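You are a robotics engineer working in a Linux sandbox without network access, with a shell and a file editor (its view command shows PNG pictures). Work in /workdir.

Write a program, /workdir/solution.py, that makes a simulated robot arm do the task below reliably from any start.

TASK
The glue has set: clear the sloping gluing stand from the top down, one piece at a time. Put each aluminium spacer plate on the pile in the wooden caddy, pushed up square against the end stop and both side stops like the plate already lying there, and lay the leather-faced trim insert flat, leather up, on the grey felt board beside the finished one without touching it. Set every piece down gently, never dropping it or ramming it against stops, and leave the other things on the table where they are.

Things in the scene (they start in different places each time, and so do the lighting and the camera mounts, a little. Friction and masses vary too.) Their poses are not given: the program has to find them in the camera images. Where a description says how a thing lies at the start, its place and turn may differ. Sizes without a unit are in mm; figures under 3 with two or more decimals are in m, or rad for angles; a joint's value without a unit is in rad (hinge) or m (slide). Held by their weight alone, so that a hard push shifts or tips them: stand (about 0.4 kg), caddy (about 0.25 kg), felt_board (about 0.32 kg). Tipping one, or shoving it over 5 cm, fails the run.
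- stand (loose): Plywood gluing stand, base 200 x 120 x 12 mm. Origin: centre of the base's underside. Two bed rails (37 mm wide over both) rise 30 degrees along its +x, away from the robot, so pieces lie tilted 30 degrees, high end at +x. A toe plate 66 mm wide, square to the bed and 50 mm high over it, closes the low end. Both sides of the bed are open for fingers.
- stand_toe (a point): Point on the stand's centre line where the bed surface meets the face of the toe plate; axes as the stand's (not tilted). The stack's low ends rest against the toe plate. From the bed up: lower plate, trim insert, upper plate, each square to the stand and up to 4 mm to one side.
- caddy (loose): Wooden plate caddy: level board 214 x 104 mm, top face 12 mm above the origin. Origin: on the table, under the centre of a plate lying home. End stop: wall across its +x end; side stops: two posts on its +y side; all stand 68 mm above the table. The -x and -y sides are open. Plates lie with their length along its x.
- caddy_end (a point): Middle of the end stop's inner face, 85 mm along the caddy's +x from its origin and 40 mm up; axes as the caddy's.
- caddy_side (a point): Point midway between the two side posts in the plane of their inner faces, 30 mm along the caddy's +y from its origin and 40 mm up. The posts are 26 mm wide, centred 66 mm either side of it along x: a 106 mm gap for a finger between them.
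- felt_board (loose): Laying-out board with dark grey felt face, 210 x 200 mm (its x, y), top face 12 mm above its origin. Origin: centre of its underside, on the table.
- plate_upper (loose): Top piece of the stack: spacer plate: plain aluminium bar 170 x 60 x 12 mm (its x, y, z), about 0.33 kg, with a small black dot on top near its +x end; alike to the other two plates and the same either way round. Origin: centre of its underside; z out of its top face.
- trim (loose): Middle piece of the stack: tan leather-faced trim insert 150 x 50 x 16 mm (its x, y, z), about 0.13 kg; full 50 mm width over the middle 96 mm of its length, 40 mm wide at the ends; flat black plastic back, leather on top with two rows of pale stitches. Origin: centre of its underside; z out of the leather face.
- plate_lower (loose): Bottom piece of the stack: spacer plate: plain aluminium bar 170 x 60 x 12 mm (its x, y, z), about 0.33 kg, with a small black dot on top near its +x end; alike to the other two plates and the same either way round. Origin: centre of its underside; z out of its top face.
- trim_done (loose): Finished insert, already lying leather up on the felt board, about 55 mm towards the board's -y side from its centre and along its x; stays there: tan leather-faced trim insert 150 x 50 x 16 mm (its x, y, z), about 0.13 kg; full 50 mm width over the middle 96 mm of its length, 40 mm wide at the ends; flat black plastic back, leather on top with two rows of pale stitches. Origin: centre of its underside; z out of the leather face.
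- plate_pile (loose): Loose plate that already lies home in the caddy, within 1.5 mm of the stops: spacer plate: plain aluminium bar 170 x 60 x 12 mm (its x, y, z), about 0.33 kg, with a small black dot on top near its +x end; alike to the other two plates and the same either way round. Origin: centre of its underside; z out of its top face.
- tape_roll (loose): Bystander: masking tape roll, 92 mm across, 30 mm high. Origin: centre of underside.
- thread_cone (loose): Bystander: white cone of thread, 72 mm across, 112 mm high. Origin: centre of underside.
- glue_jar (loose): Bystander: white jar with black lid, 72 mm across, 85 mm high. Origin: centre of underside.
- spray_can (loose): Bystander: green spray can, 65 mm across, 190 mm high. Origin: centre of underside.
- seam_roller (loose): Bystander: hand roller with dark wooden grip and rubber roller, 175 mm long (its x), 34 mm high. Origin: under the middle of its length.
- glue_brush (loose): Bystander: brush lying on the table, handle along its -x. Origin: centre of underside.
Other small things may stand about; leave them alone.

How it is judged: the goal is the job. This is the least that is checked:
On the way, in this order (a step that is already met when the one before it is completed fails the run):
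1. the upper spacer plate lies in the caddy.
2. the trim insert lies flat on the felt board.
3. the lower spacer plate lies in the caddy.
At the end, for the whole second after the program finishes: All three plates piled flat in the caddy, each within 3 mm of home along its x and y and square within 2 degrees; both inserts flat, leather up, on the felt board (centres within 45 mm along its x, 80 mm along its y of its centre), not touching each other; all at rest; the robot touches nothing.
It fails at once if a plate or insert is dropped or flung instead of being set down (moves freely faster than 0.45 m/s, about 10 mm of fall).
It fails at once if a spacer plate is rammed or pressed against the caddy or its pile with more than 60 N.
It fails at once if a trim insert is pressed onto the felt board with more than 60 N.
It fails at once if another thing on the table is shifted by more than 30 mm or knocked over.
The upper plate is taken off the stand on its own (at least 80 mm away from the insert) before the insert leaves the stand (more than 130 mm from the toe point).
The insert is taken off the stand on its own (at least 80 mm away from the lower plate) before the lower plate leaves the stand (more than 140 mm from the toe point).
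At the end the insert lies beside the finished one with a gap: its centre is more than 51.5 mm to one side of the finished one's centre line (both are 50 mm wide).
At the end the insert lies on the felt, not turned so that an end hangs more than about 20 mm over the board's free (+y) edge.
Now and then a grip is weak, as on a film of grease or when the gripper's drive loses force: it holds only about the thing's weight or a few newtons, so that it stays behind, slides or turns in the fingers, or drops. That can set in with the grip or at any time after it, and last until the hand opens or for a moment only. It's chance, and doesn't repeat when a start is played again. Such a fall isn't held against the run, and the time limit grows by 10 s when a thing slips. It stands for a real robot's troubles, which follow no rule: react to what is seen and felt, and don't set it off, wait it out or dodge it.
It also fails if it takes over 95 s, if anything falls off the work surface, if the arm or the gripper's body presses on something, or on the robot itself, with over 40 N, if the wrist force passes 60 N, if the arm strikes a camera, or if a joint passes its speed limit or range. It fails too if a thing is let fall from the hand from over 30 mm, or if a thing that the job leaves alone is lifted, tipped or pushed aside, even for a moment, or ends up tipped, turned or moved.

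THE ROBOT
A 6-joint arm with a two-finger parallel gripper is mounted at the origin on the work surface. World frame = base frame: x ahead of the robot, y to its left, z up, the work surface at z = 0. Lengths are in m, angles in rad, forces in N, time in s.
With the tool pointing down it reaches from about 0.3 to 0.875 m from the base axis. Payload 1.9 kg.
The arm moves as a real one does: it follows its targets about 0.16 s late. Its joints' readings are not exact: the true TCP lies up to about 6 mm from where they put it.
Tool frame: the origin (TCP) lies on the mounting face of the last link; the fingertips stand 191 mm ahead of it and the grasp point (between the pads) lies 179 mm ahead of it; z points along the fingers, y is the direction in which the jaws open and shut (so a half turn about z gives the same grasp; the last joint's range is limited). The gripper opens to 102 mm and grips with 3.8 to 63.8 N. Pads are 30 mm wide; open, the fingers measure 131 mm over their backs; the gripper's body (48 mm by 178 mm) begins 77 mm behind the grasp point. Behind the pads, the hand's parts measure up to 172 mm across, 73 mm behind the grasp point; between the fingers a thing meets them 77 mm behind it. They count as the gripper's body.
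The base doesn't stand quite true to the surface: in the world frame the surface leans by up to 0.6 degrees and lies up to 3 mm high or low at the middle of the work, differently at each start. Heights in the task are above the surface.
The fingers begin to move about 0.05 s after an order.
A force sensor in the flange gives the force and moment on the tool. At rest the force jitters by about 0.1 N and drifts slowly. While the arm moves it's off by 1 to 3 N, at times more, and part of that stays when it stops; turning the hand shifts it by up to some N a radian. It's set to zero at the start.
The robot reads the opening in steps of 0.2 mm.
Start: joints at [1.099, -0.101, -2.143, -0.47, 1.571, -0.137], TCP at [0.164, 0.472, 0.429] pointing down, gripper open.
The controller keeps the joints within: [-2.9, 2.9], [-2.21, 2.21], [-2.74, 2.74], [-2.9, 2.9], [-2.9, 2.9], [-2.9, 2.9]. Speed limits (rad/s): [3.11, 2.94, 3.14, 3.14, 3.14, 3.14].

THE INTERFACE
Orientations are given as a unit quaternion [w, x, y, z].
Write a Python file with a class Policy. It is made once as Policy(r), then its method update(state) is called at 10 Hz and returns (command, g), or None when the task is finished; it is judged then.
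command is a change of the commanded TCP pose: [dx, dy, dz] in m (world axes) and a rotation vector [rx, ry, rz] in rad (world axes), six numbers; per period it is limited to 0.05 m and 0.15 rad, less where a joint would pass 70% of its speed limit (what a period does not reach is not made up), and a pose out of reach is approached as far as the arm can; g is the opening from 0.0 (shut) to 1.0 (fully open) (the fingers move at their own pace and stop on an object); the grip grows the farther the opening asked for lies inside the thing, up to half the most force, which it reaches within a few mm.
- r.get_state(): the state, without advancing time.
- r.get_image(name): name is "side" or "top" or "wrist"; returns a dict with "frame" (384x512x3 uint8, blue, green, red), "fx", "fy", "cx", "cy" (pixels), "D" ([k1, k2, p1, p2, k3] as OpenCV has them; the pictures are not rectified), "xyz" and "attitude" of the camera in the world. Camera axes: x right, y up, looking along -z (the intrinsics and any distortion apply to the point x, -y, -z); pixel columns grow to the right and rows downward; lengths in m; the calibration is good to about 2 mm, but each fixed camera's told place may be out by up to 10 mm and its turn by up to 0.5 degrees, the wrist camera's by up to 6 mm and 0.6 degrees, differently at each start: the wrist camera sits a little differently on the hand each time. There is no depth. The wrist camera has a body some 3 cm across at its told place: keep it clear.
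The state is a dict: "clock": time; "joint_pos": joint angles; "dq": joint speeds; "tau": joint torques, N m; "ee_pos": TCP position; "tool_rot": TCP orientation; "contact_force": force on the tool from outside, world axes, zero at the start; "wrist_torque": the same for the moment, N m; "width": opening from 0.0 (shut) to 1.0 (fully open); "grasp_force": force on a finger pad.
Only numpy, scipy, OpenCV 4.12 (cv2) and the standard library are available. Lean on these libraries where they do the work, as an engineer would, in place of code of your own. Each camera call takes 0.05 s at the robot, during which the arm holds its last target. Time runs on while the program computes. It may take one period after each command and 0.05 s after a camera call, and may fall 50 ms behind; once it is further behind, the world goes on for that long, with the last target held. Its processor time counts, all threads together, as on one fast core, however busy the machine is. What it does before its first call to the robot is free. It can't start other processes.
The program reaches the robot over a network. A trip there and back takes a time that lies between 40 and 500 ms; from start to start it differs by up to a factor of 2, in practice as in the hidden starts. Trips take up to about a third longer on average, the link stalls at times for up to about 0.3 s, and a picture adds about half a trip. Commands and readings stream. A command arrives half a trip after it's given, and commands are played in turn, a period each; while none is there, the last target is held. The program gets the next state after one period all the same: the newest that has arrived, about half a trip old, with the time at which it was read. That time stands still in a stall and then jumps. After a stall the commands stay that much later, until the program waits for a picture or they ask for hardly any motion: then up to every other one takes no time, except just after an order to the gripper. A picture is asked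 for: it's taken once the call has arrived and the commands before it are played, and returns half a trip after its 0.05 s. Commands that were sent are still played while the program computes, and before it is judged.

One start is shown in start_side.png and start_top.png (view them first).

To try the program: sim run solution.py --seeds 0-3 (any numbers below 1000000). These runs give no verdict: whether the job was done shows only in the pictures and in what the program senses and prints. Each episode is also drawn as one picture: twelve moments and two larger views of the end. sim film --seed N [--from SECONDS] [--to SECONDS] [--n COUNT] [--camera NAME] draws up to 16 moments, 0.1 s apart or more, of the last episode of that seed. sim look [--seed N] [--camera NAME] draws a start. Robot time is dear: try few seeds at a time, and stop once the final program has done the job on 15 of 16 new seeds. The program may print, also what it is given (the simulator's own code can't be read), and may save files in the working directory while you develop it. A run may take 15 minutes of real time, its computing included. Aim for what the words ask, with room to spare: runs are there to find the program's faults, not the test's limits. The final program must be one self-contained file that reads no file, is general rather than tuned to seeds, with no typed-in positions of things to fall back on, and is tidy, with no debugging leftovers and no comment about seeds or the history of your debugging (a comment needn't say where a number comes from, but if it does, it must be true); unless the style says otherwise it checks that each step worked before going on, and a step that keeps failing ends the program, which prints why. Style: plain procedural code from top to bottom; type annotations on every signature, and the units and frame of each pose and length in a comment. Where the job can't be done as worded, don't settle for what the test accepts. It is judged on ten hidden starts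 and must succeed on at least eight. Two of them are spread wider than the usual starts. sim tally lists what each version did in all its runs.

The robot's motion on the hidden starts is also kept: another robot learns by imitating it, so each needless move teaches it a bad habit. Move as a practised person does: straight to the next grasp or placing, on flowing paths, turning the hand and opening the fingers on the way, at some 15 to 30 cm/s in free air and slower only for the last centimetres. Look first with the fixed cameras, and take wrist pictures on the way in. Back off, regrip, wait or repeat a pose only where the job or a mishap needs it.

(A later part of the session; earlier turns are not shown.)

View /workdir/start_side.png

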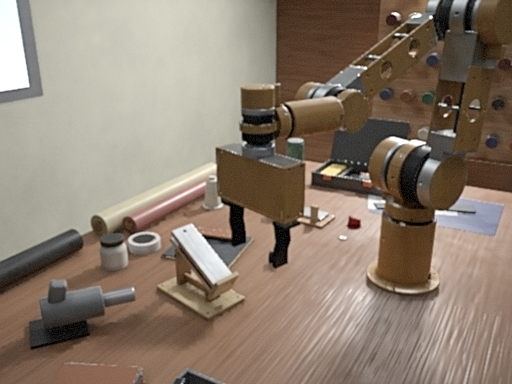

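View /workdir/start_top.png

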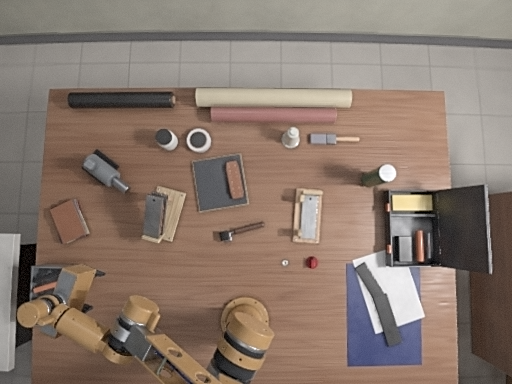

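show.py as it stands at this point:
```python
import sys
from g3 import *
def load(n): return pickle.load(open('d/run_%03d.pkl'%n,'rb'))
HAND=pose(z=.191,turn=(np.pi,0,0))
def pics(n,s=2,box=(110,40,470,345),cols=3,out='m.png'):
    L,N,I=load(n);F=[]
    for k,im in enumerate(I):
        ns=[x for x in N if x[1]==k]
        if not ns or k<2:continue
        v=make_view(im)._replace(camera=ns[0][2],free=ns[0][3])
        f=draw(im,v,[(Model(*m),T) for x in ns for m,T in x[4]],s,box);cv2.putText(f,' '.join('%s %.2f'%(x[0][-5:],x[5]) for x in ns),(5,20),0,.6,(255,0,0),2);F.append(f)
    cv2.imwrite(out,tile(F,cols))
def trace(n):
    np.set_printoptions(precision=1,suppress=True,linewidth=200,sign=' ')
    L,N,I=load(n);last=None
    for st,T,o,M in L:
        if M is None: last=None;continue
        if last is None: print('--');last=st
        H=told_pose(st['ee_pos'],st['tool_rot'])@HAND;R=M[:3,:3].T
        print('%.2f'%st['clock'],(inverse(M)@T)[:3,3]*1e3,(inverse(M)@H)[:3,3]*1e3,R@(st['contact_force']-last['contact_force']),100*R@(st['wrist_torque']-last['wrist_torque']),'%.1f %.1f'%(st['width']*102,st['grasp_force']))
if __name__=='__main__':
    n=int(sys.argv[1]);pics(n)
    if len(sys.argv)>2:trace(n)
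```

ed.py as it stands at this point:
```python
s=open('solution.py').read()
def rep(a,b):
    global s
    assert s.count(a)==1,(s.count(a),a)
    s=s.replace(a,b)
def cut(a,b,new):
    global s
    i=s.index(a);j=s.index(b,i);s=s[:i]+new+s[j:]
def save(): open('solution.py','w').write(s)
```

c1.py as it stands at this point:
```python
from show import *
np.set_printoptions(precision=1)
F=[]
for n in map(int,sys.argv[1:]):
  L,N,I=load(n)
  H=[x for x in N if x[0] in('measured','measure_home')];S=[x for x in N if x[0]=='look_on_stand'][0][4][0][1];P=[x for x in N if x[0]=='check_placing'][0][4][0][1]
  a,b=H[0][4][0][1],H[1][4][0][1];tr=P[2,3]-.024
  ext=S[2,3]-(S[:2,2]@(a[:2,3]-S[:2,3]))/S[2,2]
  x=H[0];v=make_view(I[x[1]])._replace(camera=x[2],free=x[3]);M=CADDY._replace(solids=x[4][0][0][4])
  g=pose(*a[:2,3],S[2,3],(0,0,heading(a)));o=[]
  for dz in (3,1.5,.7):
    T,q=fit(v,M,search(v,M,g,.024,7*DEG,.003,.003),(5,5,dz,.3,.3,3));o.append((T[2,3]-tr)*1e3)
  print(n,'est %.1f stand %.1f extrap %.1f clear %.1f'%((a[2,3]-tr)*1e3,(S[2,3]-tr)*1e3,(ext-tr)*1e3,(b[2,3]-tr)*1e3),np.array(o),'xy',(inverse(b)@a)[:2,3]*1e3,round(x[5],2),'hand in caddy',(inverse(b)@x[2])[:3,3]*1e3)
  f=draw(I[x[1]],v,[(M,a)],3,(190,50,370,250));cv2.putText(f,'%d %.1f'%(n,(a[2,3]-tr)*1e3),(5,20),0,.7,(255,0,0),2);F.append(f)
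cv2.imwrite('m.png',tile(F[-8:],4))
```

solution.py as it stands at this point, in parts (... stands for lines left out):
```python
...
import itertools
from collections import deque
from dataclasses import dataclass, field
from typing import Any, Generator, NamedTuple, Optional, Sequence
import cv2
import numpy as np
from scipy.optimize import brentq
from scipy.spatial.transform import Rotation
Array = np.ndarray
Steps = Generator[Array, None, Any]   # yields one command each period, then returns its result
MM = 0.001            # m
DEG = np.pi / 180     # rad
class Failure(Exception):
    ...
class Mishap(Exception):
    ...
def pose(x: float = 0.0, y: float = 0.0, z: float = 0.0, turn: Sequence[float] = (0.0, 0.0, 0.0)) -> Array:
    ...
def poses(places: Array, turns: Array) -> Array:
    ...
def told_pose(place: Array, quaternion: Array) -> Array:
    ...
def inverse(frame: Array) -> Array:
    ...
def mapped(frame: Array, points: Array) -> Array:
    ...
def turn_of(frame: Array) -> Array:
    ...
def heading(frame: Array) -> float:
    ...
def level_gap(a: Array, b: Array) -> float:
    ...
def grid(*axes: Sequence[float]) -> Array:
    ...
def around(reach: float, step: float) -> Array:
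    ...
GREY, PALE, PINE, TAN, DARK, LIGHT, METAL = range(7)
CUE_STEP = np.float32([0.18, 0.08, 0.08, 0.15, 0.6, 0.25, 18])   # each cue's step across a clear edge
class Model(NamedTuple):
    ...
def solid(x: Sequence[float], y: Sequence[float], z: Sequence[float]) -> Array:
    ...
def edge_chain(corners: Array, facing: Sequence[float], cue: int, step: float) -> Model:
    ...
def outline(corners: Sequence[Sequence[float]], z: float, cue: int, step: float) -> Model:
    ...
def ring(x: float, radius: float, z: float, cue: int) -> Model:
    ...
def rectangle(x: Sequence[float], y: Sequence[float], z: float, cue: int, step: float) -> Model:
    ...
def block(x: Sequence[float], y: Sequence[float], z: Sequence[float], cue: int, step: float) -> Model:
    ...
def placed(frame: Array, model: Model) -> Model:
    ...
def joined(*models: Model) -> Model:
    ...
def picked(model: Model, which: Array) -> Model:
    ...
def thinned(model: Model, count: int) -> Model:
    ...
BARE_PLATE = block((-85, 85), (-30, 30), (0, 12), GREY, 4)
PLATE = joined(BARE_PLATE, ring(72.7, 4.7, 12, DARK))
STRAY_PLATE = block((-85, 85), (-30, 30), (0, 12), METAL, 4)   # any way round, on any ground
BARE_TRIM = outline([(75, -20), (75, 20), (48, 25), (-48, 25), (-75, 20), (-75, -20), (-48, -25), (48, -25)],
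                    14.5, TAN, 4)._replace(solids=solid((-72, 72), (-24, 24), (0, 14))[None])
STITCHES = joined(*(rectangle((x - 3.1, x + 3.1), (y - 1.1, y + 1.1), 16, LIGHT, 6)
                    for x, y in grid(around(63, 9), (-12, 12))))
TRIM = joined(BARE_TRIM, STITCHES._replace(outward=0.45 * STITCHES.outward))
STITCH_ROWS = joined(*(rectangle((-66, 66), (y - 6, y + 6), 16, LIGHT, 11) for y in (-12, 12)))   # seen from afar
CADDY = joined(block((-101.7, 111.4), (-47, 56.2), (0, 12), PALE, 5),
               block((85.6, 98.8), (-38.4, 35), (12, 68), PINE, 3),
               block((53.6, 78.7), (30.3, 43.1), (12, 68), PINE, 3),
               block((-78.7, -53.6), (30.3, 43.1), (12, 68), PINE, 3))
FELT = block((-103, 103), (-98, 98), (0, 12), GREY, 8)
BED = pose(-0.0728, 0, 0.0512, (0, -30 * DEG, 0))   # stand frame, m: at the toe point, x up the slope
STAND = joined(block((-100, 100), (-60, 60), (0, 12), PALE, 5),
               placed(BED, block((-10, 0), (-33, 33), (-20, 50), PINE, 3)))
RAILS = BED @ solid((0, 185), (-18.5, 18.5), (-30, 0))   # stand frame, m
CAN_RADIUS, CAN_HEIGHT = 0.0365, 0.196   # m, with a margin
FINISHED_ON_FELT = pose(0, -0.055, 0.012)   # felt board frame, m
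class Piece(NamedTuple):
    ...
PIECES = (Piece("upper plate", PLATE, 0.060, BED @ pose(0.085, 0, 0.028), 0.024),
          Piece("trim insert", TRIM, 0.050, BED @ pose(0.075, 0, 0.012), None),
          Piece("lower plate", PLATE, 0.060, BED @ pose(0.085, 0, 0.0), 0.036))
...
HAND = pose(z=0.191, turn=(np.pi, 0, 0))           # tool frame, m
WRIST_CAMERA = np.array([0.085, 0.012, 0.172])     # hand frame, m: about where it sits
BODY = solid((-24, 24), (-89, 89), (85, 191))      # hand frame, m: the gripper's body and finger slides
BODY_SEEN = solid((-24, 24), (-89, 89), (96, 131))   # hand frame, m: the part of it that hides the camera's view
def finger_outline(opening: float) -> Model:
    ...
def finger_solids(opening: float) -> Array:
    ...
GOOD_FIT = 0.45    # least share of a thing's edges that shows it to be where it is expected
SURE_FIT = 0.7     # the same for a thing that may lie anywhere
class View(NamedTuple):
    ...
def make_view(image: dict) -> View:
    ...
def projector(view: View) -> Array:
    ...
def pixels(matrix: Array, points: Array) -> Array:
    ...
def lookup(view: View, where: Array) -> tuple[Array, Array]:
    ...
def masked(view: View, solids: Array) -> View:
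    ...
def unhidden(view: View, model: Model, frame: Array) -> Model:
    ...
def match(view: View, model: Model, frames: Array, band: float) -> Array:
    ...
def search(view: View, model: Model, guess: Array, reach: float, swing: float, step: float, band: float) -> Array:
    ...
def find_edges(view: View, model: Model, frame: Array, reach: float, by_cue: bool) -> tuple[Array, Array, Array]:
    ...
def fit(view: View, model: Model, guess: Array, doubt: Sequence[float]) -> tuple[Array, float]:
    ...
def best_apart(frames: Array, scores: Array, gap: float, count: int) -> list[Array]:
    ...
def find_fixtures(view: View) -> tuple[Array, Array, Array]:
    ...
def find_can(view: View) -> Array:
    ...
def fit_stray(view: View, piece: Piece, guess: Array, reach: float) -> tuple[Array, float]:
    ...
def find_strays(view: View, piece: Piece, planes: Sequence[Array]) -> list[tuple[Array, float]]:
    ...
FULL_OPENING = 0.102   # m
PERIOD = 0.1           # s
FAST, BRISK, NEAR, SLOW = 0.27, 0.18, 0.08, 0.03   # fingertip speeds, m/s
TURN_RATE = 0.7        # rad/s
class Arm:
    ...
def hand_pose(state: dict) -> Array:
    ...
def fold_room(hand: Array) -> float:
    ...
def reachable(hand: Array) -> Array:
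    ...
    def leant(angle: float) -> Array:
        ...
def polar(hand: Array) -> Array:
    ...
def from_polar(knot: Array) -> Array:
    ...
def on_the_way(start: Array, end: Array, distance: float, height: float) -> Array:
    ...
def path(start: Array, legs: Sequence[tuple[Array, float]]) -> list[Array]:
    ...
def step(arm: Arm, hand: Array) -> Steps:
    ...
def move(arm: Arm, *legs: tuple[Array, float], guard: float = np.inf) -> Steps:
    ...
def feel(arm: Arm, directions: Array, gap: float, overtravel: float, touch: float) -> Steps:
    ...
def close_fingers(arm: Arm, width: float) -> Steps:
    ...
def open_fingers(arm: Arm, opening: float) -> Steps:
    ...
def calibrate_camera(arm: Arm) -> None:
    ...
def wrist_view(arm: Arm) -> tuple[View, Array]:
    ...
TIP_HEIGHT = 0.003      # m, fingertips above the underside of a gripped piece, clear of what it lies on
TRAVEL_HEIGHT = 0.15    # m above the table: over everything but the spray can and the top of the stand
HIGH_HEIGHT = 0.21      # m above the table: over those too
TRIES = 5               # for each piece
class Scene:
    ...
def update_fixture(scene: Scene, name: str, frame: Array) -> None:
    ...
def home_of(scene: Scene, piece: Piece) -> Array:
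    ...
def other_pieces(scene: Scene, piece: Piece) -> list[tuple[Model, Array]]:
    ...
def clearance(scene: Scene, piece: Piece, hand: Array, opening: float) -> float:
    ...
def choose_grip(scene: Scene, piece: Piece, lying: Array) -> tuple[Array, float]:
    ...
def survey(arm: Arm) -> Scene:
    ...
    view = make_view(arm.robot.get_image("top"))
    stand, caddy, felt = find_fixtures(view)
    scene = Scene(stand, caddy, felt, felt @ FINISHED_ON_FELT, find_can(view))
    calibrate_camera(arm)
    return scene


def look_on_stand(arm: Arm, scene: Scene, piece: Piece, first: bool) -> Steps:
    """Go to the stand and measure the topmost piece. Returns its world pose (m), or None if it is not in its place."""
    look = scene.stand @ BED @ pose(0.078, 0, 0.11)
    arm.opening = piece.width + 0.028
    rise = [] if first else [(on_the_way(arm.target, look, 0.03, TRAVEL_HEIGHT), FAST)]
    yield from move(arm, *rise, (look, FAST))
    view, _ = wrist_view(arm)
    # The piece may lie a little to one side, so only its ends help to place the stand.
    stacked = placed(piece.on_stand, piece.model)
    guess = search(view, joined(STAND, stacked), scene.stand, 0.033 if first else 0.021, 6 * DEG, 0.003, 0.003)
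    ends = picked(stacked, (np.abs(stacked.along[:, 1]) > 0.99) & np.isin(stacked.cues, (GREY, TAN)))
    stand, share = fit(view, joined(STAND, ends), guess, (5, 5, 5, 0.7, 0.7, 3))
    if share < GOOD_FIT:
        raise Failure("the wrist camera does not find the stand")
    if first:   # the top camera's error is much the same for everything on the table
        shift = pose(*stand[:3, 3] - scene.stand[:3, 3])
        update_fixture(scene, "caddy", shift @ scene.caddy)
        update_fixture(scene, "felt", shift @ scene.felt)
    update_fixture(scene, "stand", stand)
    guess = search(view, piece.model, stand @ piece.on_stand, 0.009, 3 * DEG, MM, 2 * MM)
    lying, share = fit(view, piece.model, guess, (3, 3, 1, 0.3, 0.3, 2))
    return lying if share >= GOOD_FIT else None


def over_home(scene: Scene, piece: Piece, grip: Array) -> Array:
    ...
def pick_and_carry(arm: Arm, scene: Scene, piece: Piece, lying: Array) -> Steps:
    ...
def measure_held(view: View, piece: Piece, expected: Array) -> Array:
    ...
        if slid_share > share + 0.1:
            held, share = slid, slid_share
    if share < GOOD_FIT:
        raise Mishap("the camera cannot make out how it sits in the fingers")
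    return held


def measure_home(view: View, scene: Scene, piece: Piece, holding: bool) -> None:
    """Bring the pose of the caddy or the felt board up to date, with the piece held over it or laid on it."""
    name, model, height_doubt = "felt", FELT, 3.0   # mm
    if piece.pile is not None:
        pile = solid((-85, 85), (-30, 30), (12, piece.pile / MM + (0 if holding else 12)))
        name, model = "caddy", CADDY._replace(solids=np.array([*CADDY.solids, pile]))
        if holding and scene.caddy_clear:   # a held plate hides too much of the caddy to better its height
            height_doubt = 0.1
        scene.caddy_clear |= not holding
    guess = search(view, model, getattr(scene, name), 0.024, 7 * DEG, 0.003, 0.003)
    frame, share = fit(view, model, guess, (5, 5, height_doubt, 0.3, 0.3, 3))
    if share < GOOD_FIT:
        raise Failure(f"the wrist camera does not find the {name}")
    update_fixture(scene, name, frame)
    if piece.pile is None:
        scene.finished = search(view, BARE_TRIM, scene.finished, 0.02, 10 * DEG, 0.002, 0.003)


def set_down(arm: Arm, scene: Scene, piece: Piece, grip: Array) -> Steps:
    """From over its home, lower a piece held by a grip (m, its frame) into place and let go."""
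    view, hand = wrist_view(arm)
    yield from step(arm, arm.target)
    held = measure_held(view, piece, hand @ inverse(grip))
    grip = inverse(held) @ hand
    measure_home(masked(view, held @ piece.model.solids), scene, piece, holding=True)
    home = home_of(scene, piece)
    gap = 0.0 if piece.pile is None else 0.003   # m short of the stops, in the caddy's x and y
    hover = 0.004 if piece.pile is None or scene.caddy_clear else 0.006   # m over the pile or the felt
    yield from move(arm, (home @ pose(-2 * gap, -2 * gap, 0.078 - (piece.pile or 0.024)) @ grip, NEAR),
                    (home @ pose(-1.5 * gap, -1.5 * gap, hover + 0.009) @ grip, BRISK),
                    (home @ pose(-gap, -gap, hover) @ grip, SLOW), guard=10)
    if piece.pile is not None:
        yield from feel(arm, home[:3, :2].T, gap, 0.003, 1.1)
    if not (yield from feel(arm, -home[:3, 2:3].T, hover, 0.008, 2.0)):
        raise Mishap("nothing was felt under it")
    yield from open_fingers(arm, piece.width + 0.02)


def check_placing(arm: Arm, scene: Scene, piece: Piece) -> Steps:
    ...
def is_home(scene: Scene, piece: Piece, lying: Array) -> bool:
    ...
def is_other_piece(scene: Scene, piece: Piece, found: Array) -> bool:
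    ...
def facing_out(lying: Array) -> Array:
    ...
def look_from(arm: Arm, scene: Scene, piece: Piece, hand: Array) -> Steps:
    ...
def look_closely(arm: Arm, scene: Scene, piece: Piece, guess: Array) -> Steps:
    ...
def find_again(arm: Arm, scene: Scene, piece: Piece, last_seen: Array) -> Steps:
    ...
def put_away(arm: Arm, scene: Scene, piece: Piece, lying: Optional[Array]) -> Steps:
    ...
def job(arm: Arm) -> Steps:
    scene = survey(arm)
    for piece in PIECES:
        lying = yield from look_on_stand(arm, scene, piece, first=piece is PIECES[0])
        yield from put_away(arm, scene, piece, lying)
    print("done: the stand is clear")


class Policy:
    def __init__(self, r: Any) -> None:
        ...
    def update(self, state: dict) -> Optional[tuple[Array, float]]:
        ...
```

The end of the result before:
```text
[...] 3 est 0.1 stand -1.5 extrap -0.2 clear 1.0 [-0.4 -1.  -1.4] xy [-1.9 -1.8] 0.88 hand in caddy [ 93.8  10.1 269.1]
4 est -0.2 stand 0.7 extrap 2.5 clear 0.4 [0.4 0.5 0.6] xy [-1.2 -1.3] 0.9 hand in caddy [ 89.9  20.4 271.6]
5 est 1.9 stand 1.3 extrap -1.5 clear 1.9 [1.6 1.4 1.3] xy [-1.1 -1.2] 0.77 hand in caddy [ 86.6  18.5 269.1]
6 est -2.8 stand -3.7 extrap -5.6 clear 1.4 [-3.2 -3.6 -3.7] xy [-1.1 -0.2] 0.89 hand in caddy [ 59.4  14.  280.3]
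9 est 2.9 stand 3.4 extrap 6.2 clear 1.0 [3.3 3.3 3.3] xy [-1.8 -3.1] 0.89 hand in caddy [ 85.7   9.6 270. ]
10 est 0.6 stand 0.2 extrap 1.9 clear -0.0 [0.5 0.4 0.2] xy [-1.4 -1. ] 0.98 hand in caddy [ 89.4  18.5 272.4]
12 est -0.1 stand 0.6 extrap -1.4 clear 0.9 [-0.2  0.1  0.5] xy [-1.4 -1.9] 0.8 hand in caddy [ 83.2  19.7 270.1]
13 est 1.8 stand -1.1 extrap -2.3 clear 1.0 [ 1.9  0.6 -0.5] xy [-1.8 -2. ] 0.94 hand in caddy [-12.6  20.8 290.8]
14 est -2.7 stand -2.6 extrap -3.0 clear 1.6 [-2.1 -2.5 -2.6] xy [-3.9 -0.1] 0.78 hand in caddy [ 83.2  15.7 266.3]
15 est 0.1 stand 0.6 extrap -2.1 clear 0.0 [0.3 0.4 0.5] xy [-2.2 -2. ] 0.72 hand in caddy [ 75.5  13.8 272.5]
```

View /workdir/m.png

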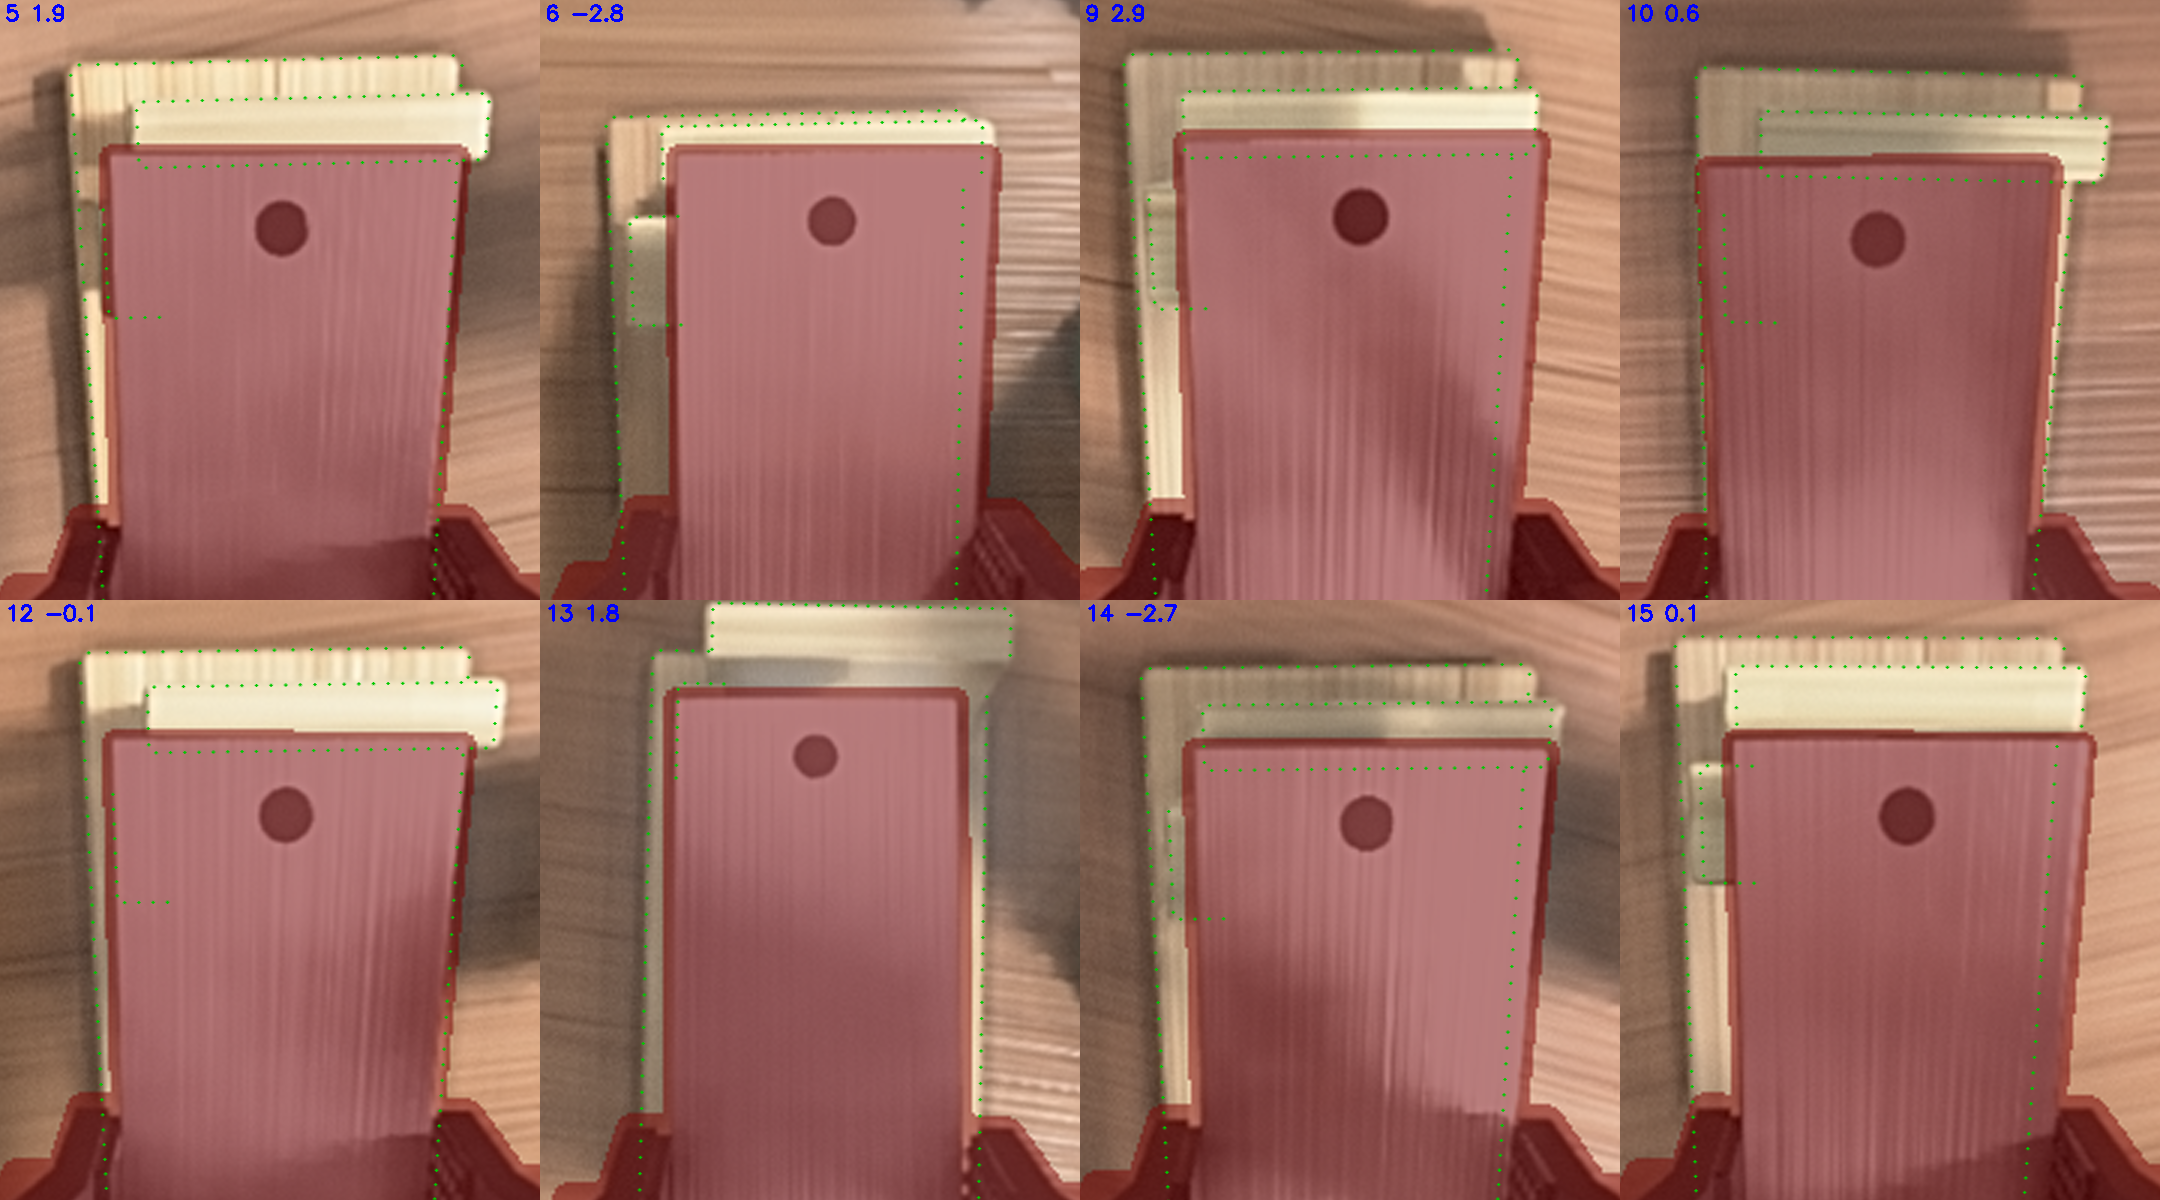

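```bash
cd /workdir; cat > c2.py <<'E'
from show import *
np.set_printoptions(precision=1)
F=[]
for n in map(int,sys.argv[1:]):
  L,N,I=load(n)
  H=[x for x in N if x[0] in('measured','measure_home')]
  x=H[1];v=make_view(I[x[1]])._replace(camera=x[2],free=x[3]);M=joined(CADDY,placed(pose(z=.024),PLATE));b=x[4][0][1]
  T,q=fit(v,M,b,(5,5,5,2,2,3));T,q=fit(v,M,T,(5,5,5,2,2,3));T0,_=fit(v,M,b,(5,5,5,.1,.3,3))
  S=[x for x in N if x[0]=='look_on_stand'][0][4][0][1];Fe=H[3][4][0][1]
  print(n,'free tilt',turn_of(T)[:2]/DEG,'stand',turn_of(S)[:2]/DEG,'felt',turn_of(Fe)[:2]/DEG,q)
  f=draw(I[x[1]],v,[(M,T0)],5,(205,50,370,180));cv2.putText(f,'%d'%n,(5,20),0,.7,(255,0,0),2);F.append(f)
cv2.imwrite('m.png',tile(F[-6:],2))
E
python3 c2.py 2 3 4 5 6 9 10 12 14 15
```

View /workdir/m.png

```text
2 free tilt [-1.1  1.1] stand [-0.1  0.1] felt [0.  0.3] 0.9939393939393939
3 free tilt [-0.1  0. ] stand [ 0.4 -0.3] felt [-0.  -0.2] 0.97
4 free tilt [-0.7  1. ] stand [-0.1  0.3] felt [-0.   0.3] 0.9705882352941176
5 free tilt [-0.3 -0.4] stand [ 0.3 -0.7] felt [-0.1 -0.4] 0.88
6 free tilt [-1.   0.7] stand [ 0.1 -0.4] felt [-0.  -0.1] 0.819672131147541
9 free tilt [-0.9 -0.5] stand [ 0.3 -0.5] felt [ 0.  -0.2] 0.9704142011834319
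10 free tilt [-0.6  0.6] stand [-0.1  0.3] felt [-0.1  0. ] 0.9767441860465116
12 free tilt [-0.3  0.1] stand [0.2 0.1] felt [-0.   0.1] 0.905982905982906
14 free tilt [-0.4 -0.2] stand [ 0.1 -0. ] felt [-0.1 -0.2] 0.86
15 free tilt [-1.7  1.1] stand [-0.5  0.2] felt [-0.   0.2] 0.9939759036144579
```

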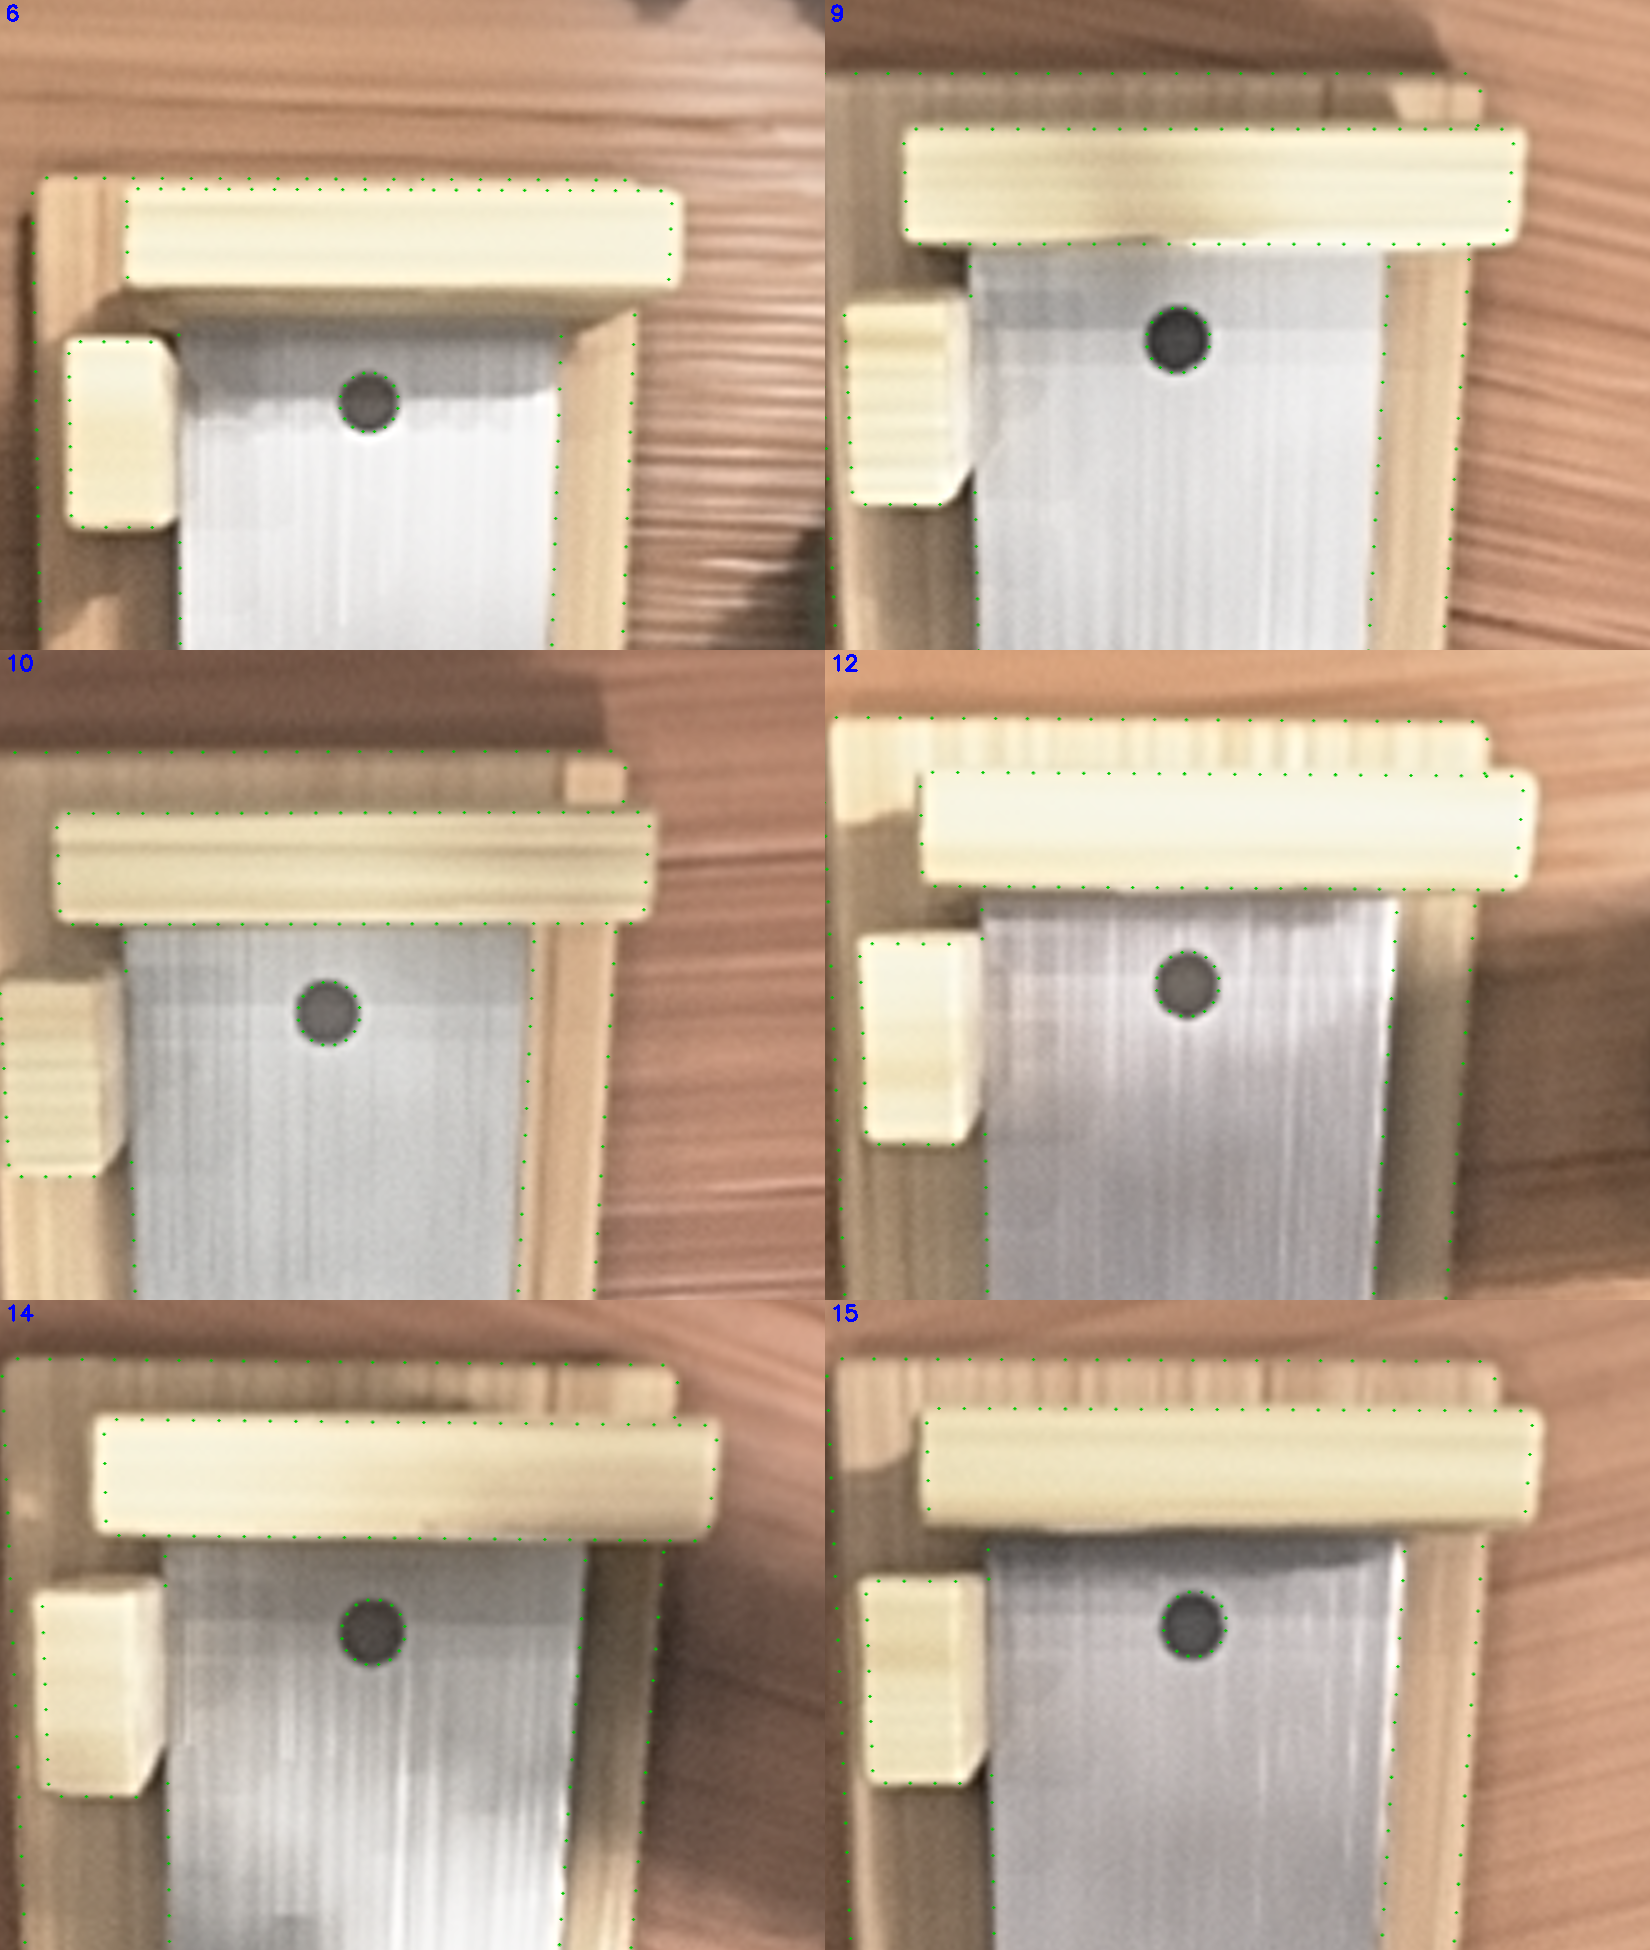

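```bash
cd /workdir; cat > b3.py <<'E'
from show import *
np.set_printoptions(precision=2)
V=[]
for n in (2,3,4,5,6,9,12,13,14,15):
    Lg,N,I2=load(n)
    for x in N:
        if x[0]=='check_placing':
            v=make_view(I2[x[1]])._replace(camera=x[2],free=[y for y in N if y[1]==x[1]][0][3]);m,T=x[4][0];m=Model(*m)
            if not (m.cues==TAN).any():V.append([v,T@pose(z=-(.024 if x[1]<6 else .036)),.024 if x[1]<6 else .036])
p=np.array([-101.7,111.6,-46.7,56.7, 85.3,98.8,-39.6,35.7, 53.3,78.8,30.3,43.7, -78.8,-53.3,30.3,43.7])
for it in range(6):
    R=[[] for _ in p]
    bl=[block(p[4*k:4*k+2],p[4*k+2:4*k+4],(0,12) if k==0 else (12,68),PALE if k==0 else PINE,5 if k==0 else 3) for k in range(4)];ts=[]
    for w in V:
        v,T,l=w;P=placed(pose(z=l),PLATE);M=joined(*bl,P,P);T,q=fit(v,M,pose(*T[:3,3],(0,0,heading(T))),(5,5,5,.4,.5,3));w[1]=T;ts.append(turn_of(T)[:2]/DEG)
        for k,b in enumerate(bl):
            s=unhidden(v,b._replace(solids=M.solids),T)
            if not len(s.points):continue
            e,n,wt=find_edges(v,s,T,2.5,False);c=pixels(projector(v)@T,s.points);m=np.sum((e-c)*n,1)/np.sum((pixels(projector(v)@T,s.points+s.outward*MM)-c)*n,1)
            for j,d in enumerate(((-1,0,0),(1,0,0),(0,-1,0),(0,1,0))):
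                g=(s.outward@d>.99)&(wt>.2)
                if g.sum()>2:R[4*k+j].append(np.median(m[g])*sum(d))
    p+=[np.median(r) if r else 0 for r in R]
    print(p,np.mean(ts,0),np.std(ts,0))
print([len(r) for r in R],np.array([np.std(r) if r else 0 for r in R]))
E
python3 b3.py
```

```text
[-101.61  111.49  -47.04   56.56   85.37   98.89  -39.99   35.46   53.32   79.31   30.3    43.56  -78.86  -53.3    30.3    43.03] [-0.44  0.28] [0.24 0.38]
[-101.67  111.45  -47.25   56.44   85.47   98.96  -40.04   35.32   53.33   79.29   30.3    43.55  -78.78  -53.3    30.3    42.97] [-0.34  0.24] [0.23 0.39]
[-101.73  111.44  -47.37   56.31   85.53   99.01  -40.12   35.3    53.37   79.32   30.3    43.53  -78.74  -53.3    30.3    42.95] [-0.22  0.22] [0.22 0.39]
[-101.79  111.43  -47.45   56.21   85.58   99.05  -40.08   35.31   53.42   79.41   30.3    43.51  -78.69  -53.3    30.3    42.96] [-0.14  0.19] [0.21 0.38]
[-101.84  111.43  -47.49   56.13   85.62   99.08  -40.07   35.33   53.47   79.43   30.3    43.52  -78.64  -53.3    30.3    42.97] [-0.07  0.16] [0.21 0.38]
[-101.86  111.42  -47.52   56.09   85.65   99.1   -40.05   35.34   53.52   79.51   30.3    43.5   -78.59  -53.3    30.3    42.99] [-0.02  0.14] [0.22 0.38]
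[18, 20, 20, 20, 13, 20, 20, 20, 18, 11, 0, 20, 7, 0, 0, 19] [0.4  0.22 0.1  0.32 0.08 0.45 0.41 0.38 0.24 0.62 0.   0.33 0.27 0.   0.   0.42]
```

```bash
cd /workdir; python3 - <<'E'
from ed import *
cut("CADDY = joined","FELT = ",'''CADDY = joined(block((-101.9, 111.4), (-47.5, 56.1), (0, 12), PALE, 4),
               block((85.5, 99.1), (-40, 35.4), (12, 68), PINE, 2),
               block((53.4, 79.3), (30.3, 43.5), (12, 68), PINE, 3),
               block((-78.7, -53.4), (30.3, 43.2), (12, 68), PINE, 3))
''')
rep("(5, 5, height_doubt, 0.3, 0.3, 3)","(5, 5, height_doubt, 0.4, 0.4, 3)")
save()
E
sed -i 's/for dz in (3,1.5,.7):/for dz in (8,3,1.5):/; s/(5,5,dz,.3,.3,3)/(5,5,dz,.4,.4,3)/; s/round(x\[5\],2)/round(q,2)/' c1.py; python3 c1.py 2 3 4 5 6 9 10 12 13 14 15 | cut -c1-100
cat solution.py hooks.py > dev.py; sim run dev.py --seeds 200-205 | grep -v drawn
```

```text
2 est -0.1 stand -0.3 extrap -0.7 clear 1.3 [-0.9 -0.7 -0.5] xy [-1.4 -2.2] 1.0 hand in caddy [ 81.8
3 est 0.1 stand -1.5 extrap -0.2 clear 1.0 [ 0.2  0.  -1.1] xy [-1.9 -1.8] 0.84 hand in caddy [ 93.8
4 est -0.2 stand 0.7 extrap 2.5 clear 0.4 [-0.3 -0.1  0.3] xy [-1.2 -1.3] 0.96 hand in caddy [ 89.9 
5 est 1.9 stand 1.3 extrap -1.5 clear 1.9 [2.  1.9 1.7] xy [-1.1 -1.2] 0.71 hand in caddy [ 86.6  18
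6 est -2.8 stand -3.7 extrap -5.6 clear 1.4 [-0.8 -2.4 -3.5] xy [-1.1 -0.2] 0.87 hand in caddy [ 59.
9 est 2.9 stand 3.4 extrap 6.2 clear 1.0 [-0.7 -0.3  2.4] xy [-1.8 -3.1] 0.92 hand in caddy [ 85.7  
10 est 0.6 stand 0.2 extrap 1.9 clear -0.0 [-1.1 -0.8 -0.5] xy [-1.4 -1. ] 0.99 hand in caddy [ 89.4
12 est -0.1 stand 0.6 extrap -1.4 clear 0.9 [-0.3 -0.1  0.1] xy [-1.4 -1.9] 0.76 hand in caddy [ 83.
13 est 1.8 stand -1.1 extrap -2.3 clear 1.0 [1.1 0.8 0.3] xy [-1.8 -2. ] 0.89 hand in caddy [-12.6  
14 est -2.7 stand -2.6 extrap -3.0 clear 1.6 [-0.9 -1.6 -2. ] xy [-3.9 -0.1] 0.85 hand in caddy [ 83
15 est 0.1 stand 0.6 extrap -2.1 clear 0.0 [-0.9 -0.8 -0.3] xy [-2.2 -2. ] 0.93 hand in caddy [ 75.5
seed 200: ran (34.35 s, 0.79 s of it while the program computed)
  peaks (forces smoothed over 0.04 s; joint_speed as a share of its limit): {'wrist_N': 14.62, 'joint_speed': 0.49}
  printed:
    d/run_017.pkl
    7.6 held [-2.7  0.   0.2] [-0.  -0.1  0.3]
    9.7 feel True cmd [0.9 1.3] meas [0.7 0.2] F [-1.8 -1.8  0.3] 0.9s
    10.2 feel True cmd [-0.7] meas [-3.1] F [-0.7  2.2  8.6] 0.5s
    11.7 LIES upper plate [-0.3 -0.1 -0.7] [-0.  -0.1 -0.1] True
    17.9 held [-0.6 -0.  -0.6] [ 0.  -0.3  0.1]
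    20.3 feel True cmd [2.4] meas [0.] F [-1.5 -0.8  4.1] 1.3s
    22.0 LIES trim insert [ 1.1  1.7 -0.5] [ 0.  -0.2  0.1] True
    28.3 held [-1.5  0.1 -0.6] [-0.  -0.1  0.4]
    30.4 feel True cmd [0.6 1.6] meas [0.7 0.3] F [-2.  -1.4  0.4] 1.0s
    31.2 feel True cmd [-0.] meas [-1.9] F [-1.9  0.6  9.1] 0.8s
    32.9 LIES lower plate [-0.4  0.1 -0.3] [ 0.   0.  -0.1] True
    done: the stand is clear
    shares amera:0.99 stand:0.83 stand:0.87 _held:1.00 _home:0.86 _home:0.93 acing:1.00 stand:0.92 stand:0.99 _held:1.00 _home:1.00 _home:0.92 acing:0.99 stand:0.94 stand:0.99 _held:0.98 _home:0.91 _home:0.91 acing:1.00
seed 201: ran (32.42 s, 0.68 s of it while the program computed)
  peaks (forces smoothed over 0.04 s; joint_speed as a share of its limit): {'wrist_N': 5.66, 'joint_speed': 0.37}
  printed:
    d/run_019.pkl
    7.2 held [-0.6  0.1 -1.8] [-0.  -0.  -0.1]
    9.3 feel True cmd [0.2 1.3] meas [0.3 0.2] F [-1.  -1.1 -0.7] 0.9s
    10.3 feel True cmd [1.1] meas [-0.2] F [ 0.2 -0.1  2.9] 1.0s
    11.6 LIES upper plate [-0.4  0.4 -1. ] [ 0.  -0.1 -0.3] True
    17.4 held [-0.3  0.1 -0.1] [-0.  -0.1  0.1]
    19.7 feel True cmd [2.1] meas [0.7] F [-0.9 -0.2  3.1] 1.2s
    20.9 LIES trim insert [ 0.6  0.1 -0.5] [ 0.  -0.2 -0.1] True
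    27.1 held [-0.5  0.1 -2. ] [-0.   0.1 -0.1]
    29.0 feel True cmd [0.9 0.9] meas [ 0.1 -0.1] F [-1.6 -1.6  0.4] 0.8s
    29.7 feel True cmd [0.3] meas [-0.7] F [-1.6 -0.7  2.2] 0.7s
    31.0 LIES lower plate [-0.7  0.2 -0.4] [ 0.   0.  -0.3] True
    done: the stand is clear
    shares amera:0.91 stand:0.98 stand:0.99 _held:1.00 _home:0.73 _home:0.79 acing:1.00 stand:0.93 stand:1.00 _held:1.00 _home:1.00 _home:1.00 acing:1.00 stand:0.98 stand:1.00 _held:1.00 _home:0.56 _home:0.75 acing:1.00
seed 202: ran (35.53 s, 0.53 s of it while the program computed)
  peaks (forces smoothed over 0.04 s; joint_speed as a share of its limit): {'wrist_N': 8.82, 'joint_speed': 0.47}
  printed:
    d/run_018.pkl
    8.1 held [-1.1  0.  -0.9] [-0.  -0.2 -0.1]
    10.5 feel True cmd [0.9 2. ] meas [1.1 0.7] F [-1.2 -1.6  0.4] 1.2s
    11.4 feel True cmd [0.7] meas [-0.4] F [-0.   1.5  4.8] 0.9s
    12.7 LIES upper plate [-0.1  0.  -0.4] [ 0.  -0.2 -0. ] True
    19.3 held [-0.6  0.  -0.9] [ 0.  -0.2  0. ]
    21.7 feel True cmd [2.1] meas [0.6] F [-1.3  0.3  4.7] 1.3s
    23.1 LIES trim insert [ 2.9 -0.3  0.2] [0. 0. 0.] True
    30.0 held [-1.   0.  -0.7] [-0.  -0.2 -0.1]
    32.0 feel True cmd [1.3 0.9] meas [ 0.3 -0. ] F [-1.6 -2.3  0.4] 0.9s
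    32.6 feel True cmd [-0.] meas [-1.4] F [-3.7  1.4  7. ] 0.6s
    34.1 LIES lower plate [-0.2  0.1 -0.4] [-0.  -0.2 -0. ] True
    done: the stand is clear
    shares amera:0.94 stand:0.98 stand:0.72 _held:0.96 _home:0.82 _home:0.90 acing:1.00 stand:0.96 stand:0.98 _held:1.00 _home:0.96 _home:1.00 acing:0.99 stand:0.98 stand:0.95 _held:1.00 _home:0.80 _home:0.91 acing:0.90
seed 203: ran (10.17 s, 0.28 s of it while the program computed)
  peaks (forces smoothed over 0.04 s; joint_speed as a share of its limit): {'wrist_N': 5.87, 'joint_speed': 0.19}
  printed:
    d/run_016.pkl
    8.7 held [-1.4 -0.2 -1.5] [ 0.  -0.  -0.1]
    stopped: the wrist camera does not find the caddy
    shares amera:0.99 stand:0.98 stand:0.98 _held:0.98 _home:0.38
seed 204: ran (39.92 s, 0.77 s of it while the program computed)
  peaks (forces smoothed over 0.04 s; joint_speed as a share of its limit): {'wrist_N': 7.38, 'joint_speed': 0.28}
  printed:
    d/run_020.pkl
    7.7 held [-0.3  0.1 -0.4] [-0.  -0.   0.2]
    10.7 feel False cmd [2.3 3. ] meas [2.8 3. ] F [-0.5 -0.5  0.1] 1.8s
    11.4 feel True cmd [0.4] meas [-1.7] F [-1.1  0.6  3.9] 0.8s
    12.9 LIES upper plate [-0.3  0.4 -1.3] [ 0.   0.1 -0.3] True
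    20.0 held [-0.2  0.  -0.6] [ 0.  -0.   0.2]
    22.2 feel True cmd [1.7] meas [-0.3] F [-0.5 -0.3  2.2] 1.1s
    23.7 LIES trim insert [ 0.4  0.6 -0.4] [ 0.  -0.  -0.1] True
    30.7 held [-0.5  0.  -2.9] [0.  0.3 0. ]
    32.7 feel True cmd [1.3 0.9] meas [0.6 0.1] F [-1.6 -2.2  0.4] 0.9s
    34.0 feel True cmd [2.4] meas [0.5] F [-1.8  1.6  3.4] 1.3s
    35.5 LIES lower plate [-6.9  0.4 -0.8] [ 0.   0.1 -0.4] False
    lower plate: it does not lie as it should
    38.5 held [-0.1  0.  -1.6] [-0.  -0.   0.2]
    stopped: the wrist camera does not find the caddy
    shares amera:0.94 stand:1.00 stand:0.95 _held:1.00 _home:0.92 _home:0.92 acing:1.00 stand:1.00 stand:0.99 _held:0.96 _home:1.00 _home:1.00 acing:1.00 stand:1.00 stand:1.00 _held:1.00 _home:0.94 _home:0.61 acing:1.00 _held:1.00 _home:0.39
seed 205: ran (58.54 s, 0.57 s of it while the program computed)
  peaks (forces smoothed over 0.04 s; joint_speed as a share of its limit): {'wrist_N': 58.65, 'joint_speed': 0.43}
  printed:
    d/run_021.pkl
    8.2 held [-0.9 -0.1 -0.5] [0.  0.  0.2]
    upper plate: something was in the way
    10.4 held [0.1 0.1 4.3] [ -0.1 -15.    0.6]
    upper plate: something was in the way
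    13.0 held [-1.4  0.2  8.8] [ -0.1 -29.5   0.2]
    upper plate: something was in the way
    16.1 held [-2.6  0.   7.2] [ -0.  -28.5   0.1]
    17.8 feel True cmd [-3. -2.] meas [-0.1 -2.7] F [-7.1  0.9 25.9] 0.1s
    17.8 feel True cmd [-6.] meas [-12.2] F [-3.9  0.4 14.1] 0.0s
    19.3 LIES upper plate [-3.9 -4.5 -0.3] [ 0.  -0.1  1.9] False
    upper plate: it does not lie as it should
    22.8 held [ 0.5 -0.1 -0.9] [-0.   0.1  0.1]
    25.2 feel True cmd [-0.8  2.7] meas [-0.5  1.2] F [ 0.1 -1.4 -0.2] 1.3s
    26.3 feel True cmd [1.7] meas [0.1] F [-1.2 -0.8  3.3] 1.1s
    27.8 LIES upper plate [-0.2  0.1  0. ] [ 0.  -0.1  0.1] True
    34.8 held [-0.5 -0.  -0. ] [0.  0.  0.1]
    37.1 feel True cmd [2.1] meas [0.5] F [-0.6 -0.3  2.2] 1.2s
    38.5 LIES trim insert [ 0.7  2.3 -0.3] [ 0.  -0.2  0.1] True
    45.8 held [-0.8 -0.2  0.5] [ 0.  -0.3  0.1]
    lower plate: something was in the way
    48.0 held [-1.7 -0.   0.5] [ 0.  -0.2  0.2]
    lower plate: something was in the way
    50.2 held [-2.7 -0.   0.2] [ 0.  -0.1  0.4]
    lower plate: something was in the way
    52.7 held [0.3 0.  0.5] [ -0.  -11.    0.2]
    54.8 feel True cmd [0.2 1.6] meas [0.4 0.5] F [-1.7 -1.1 -0.3] 1.0s
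    55.6 feel True cmd [0.7] meas [-1.] F [ 0.1 -1.3  2. ] 0.8s
    57.1 LIES lower plate [-0.5  0.2 -0.2] [ 0. -0. -0.] True
    done: the stand is clear
    shares amera:0.96 stand:0.60 stand:0.99 _held:1.00 _home:0.54 _held:0.39 _held:1.00 _home:0.65 _held:0.17 _held:0.74 _home:0.95 _held:0.20 _held:0.70 _home:0.88 _home:0.84 acing:1.00 _held:1.00 _home:0.60 _home:0.86 acing:1.00 stand:0.52 stand:0.98 _held:1.00 _home:1.00 _home:1.00 acing:0.97 stand:0.56 stand:0.99 _held:1.00 _home:0.59 _held:0.69 _held:0.70 _home:0.57 _held:0.83 _home:0.63 _held:0.48 _held:0.78 _home:0.88 _home:0.99 acing:1.00
6 run
```

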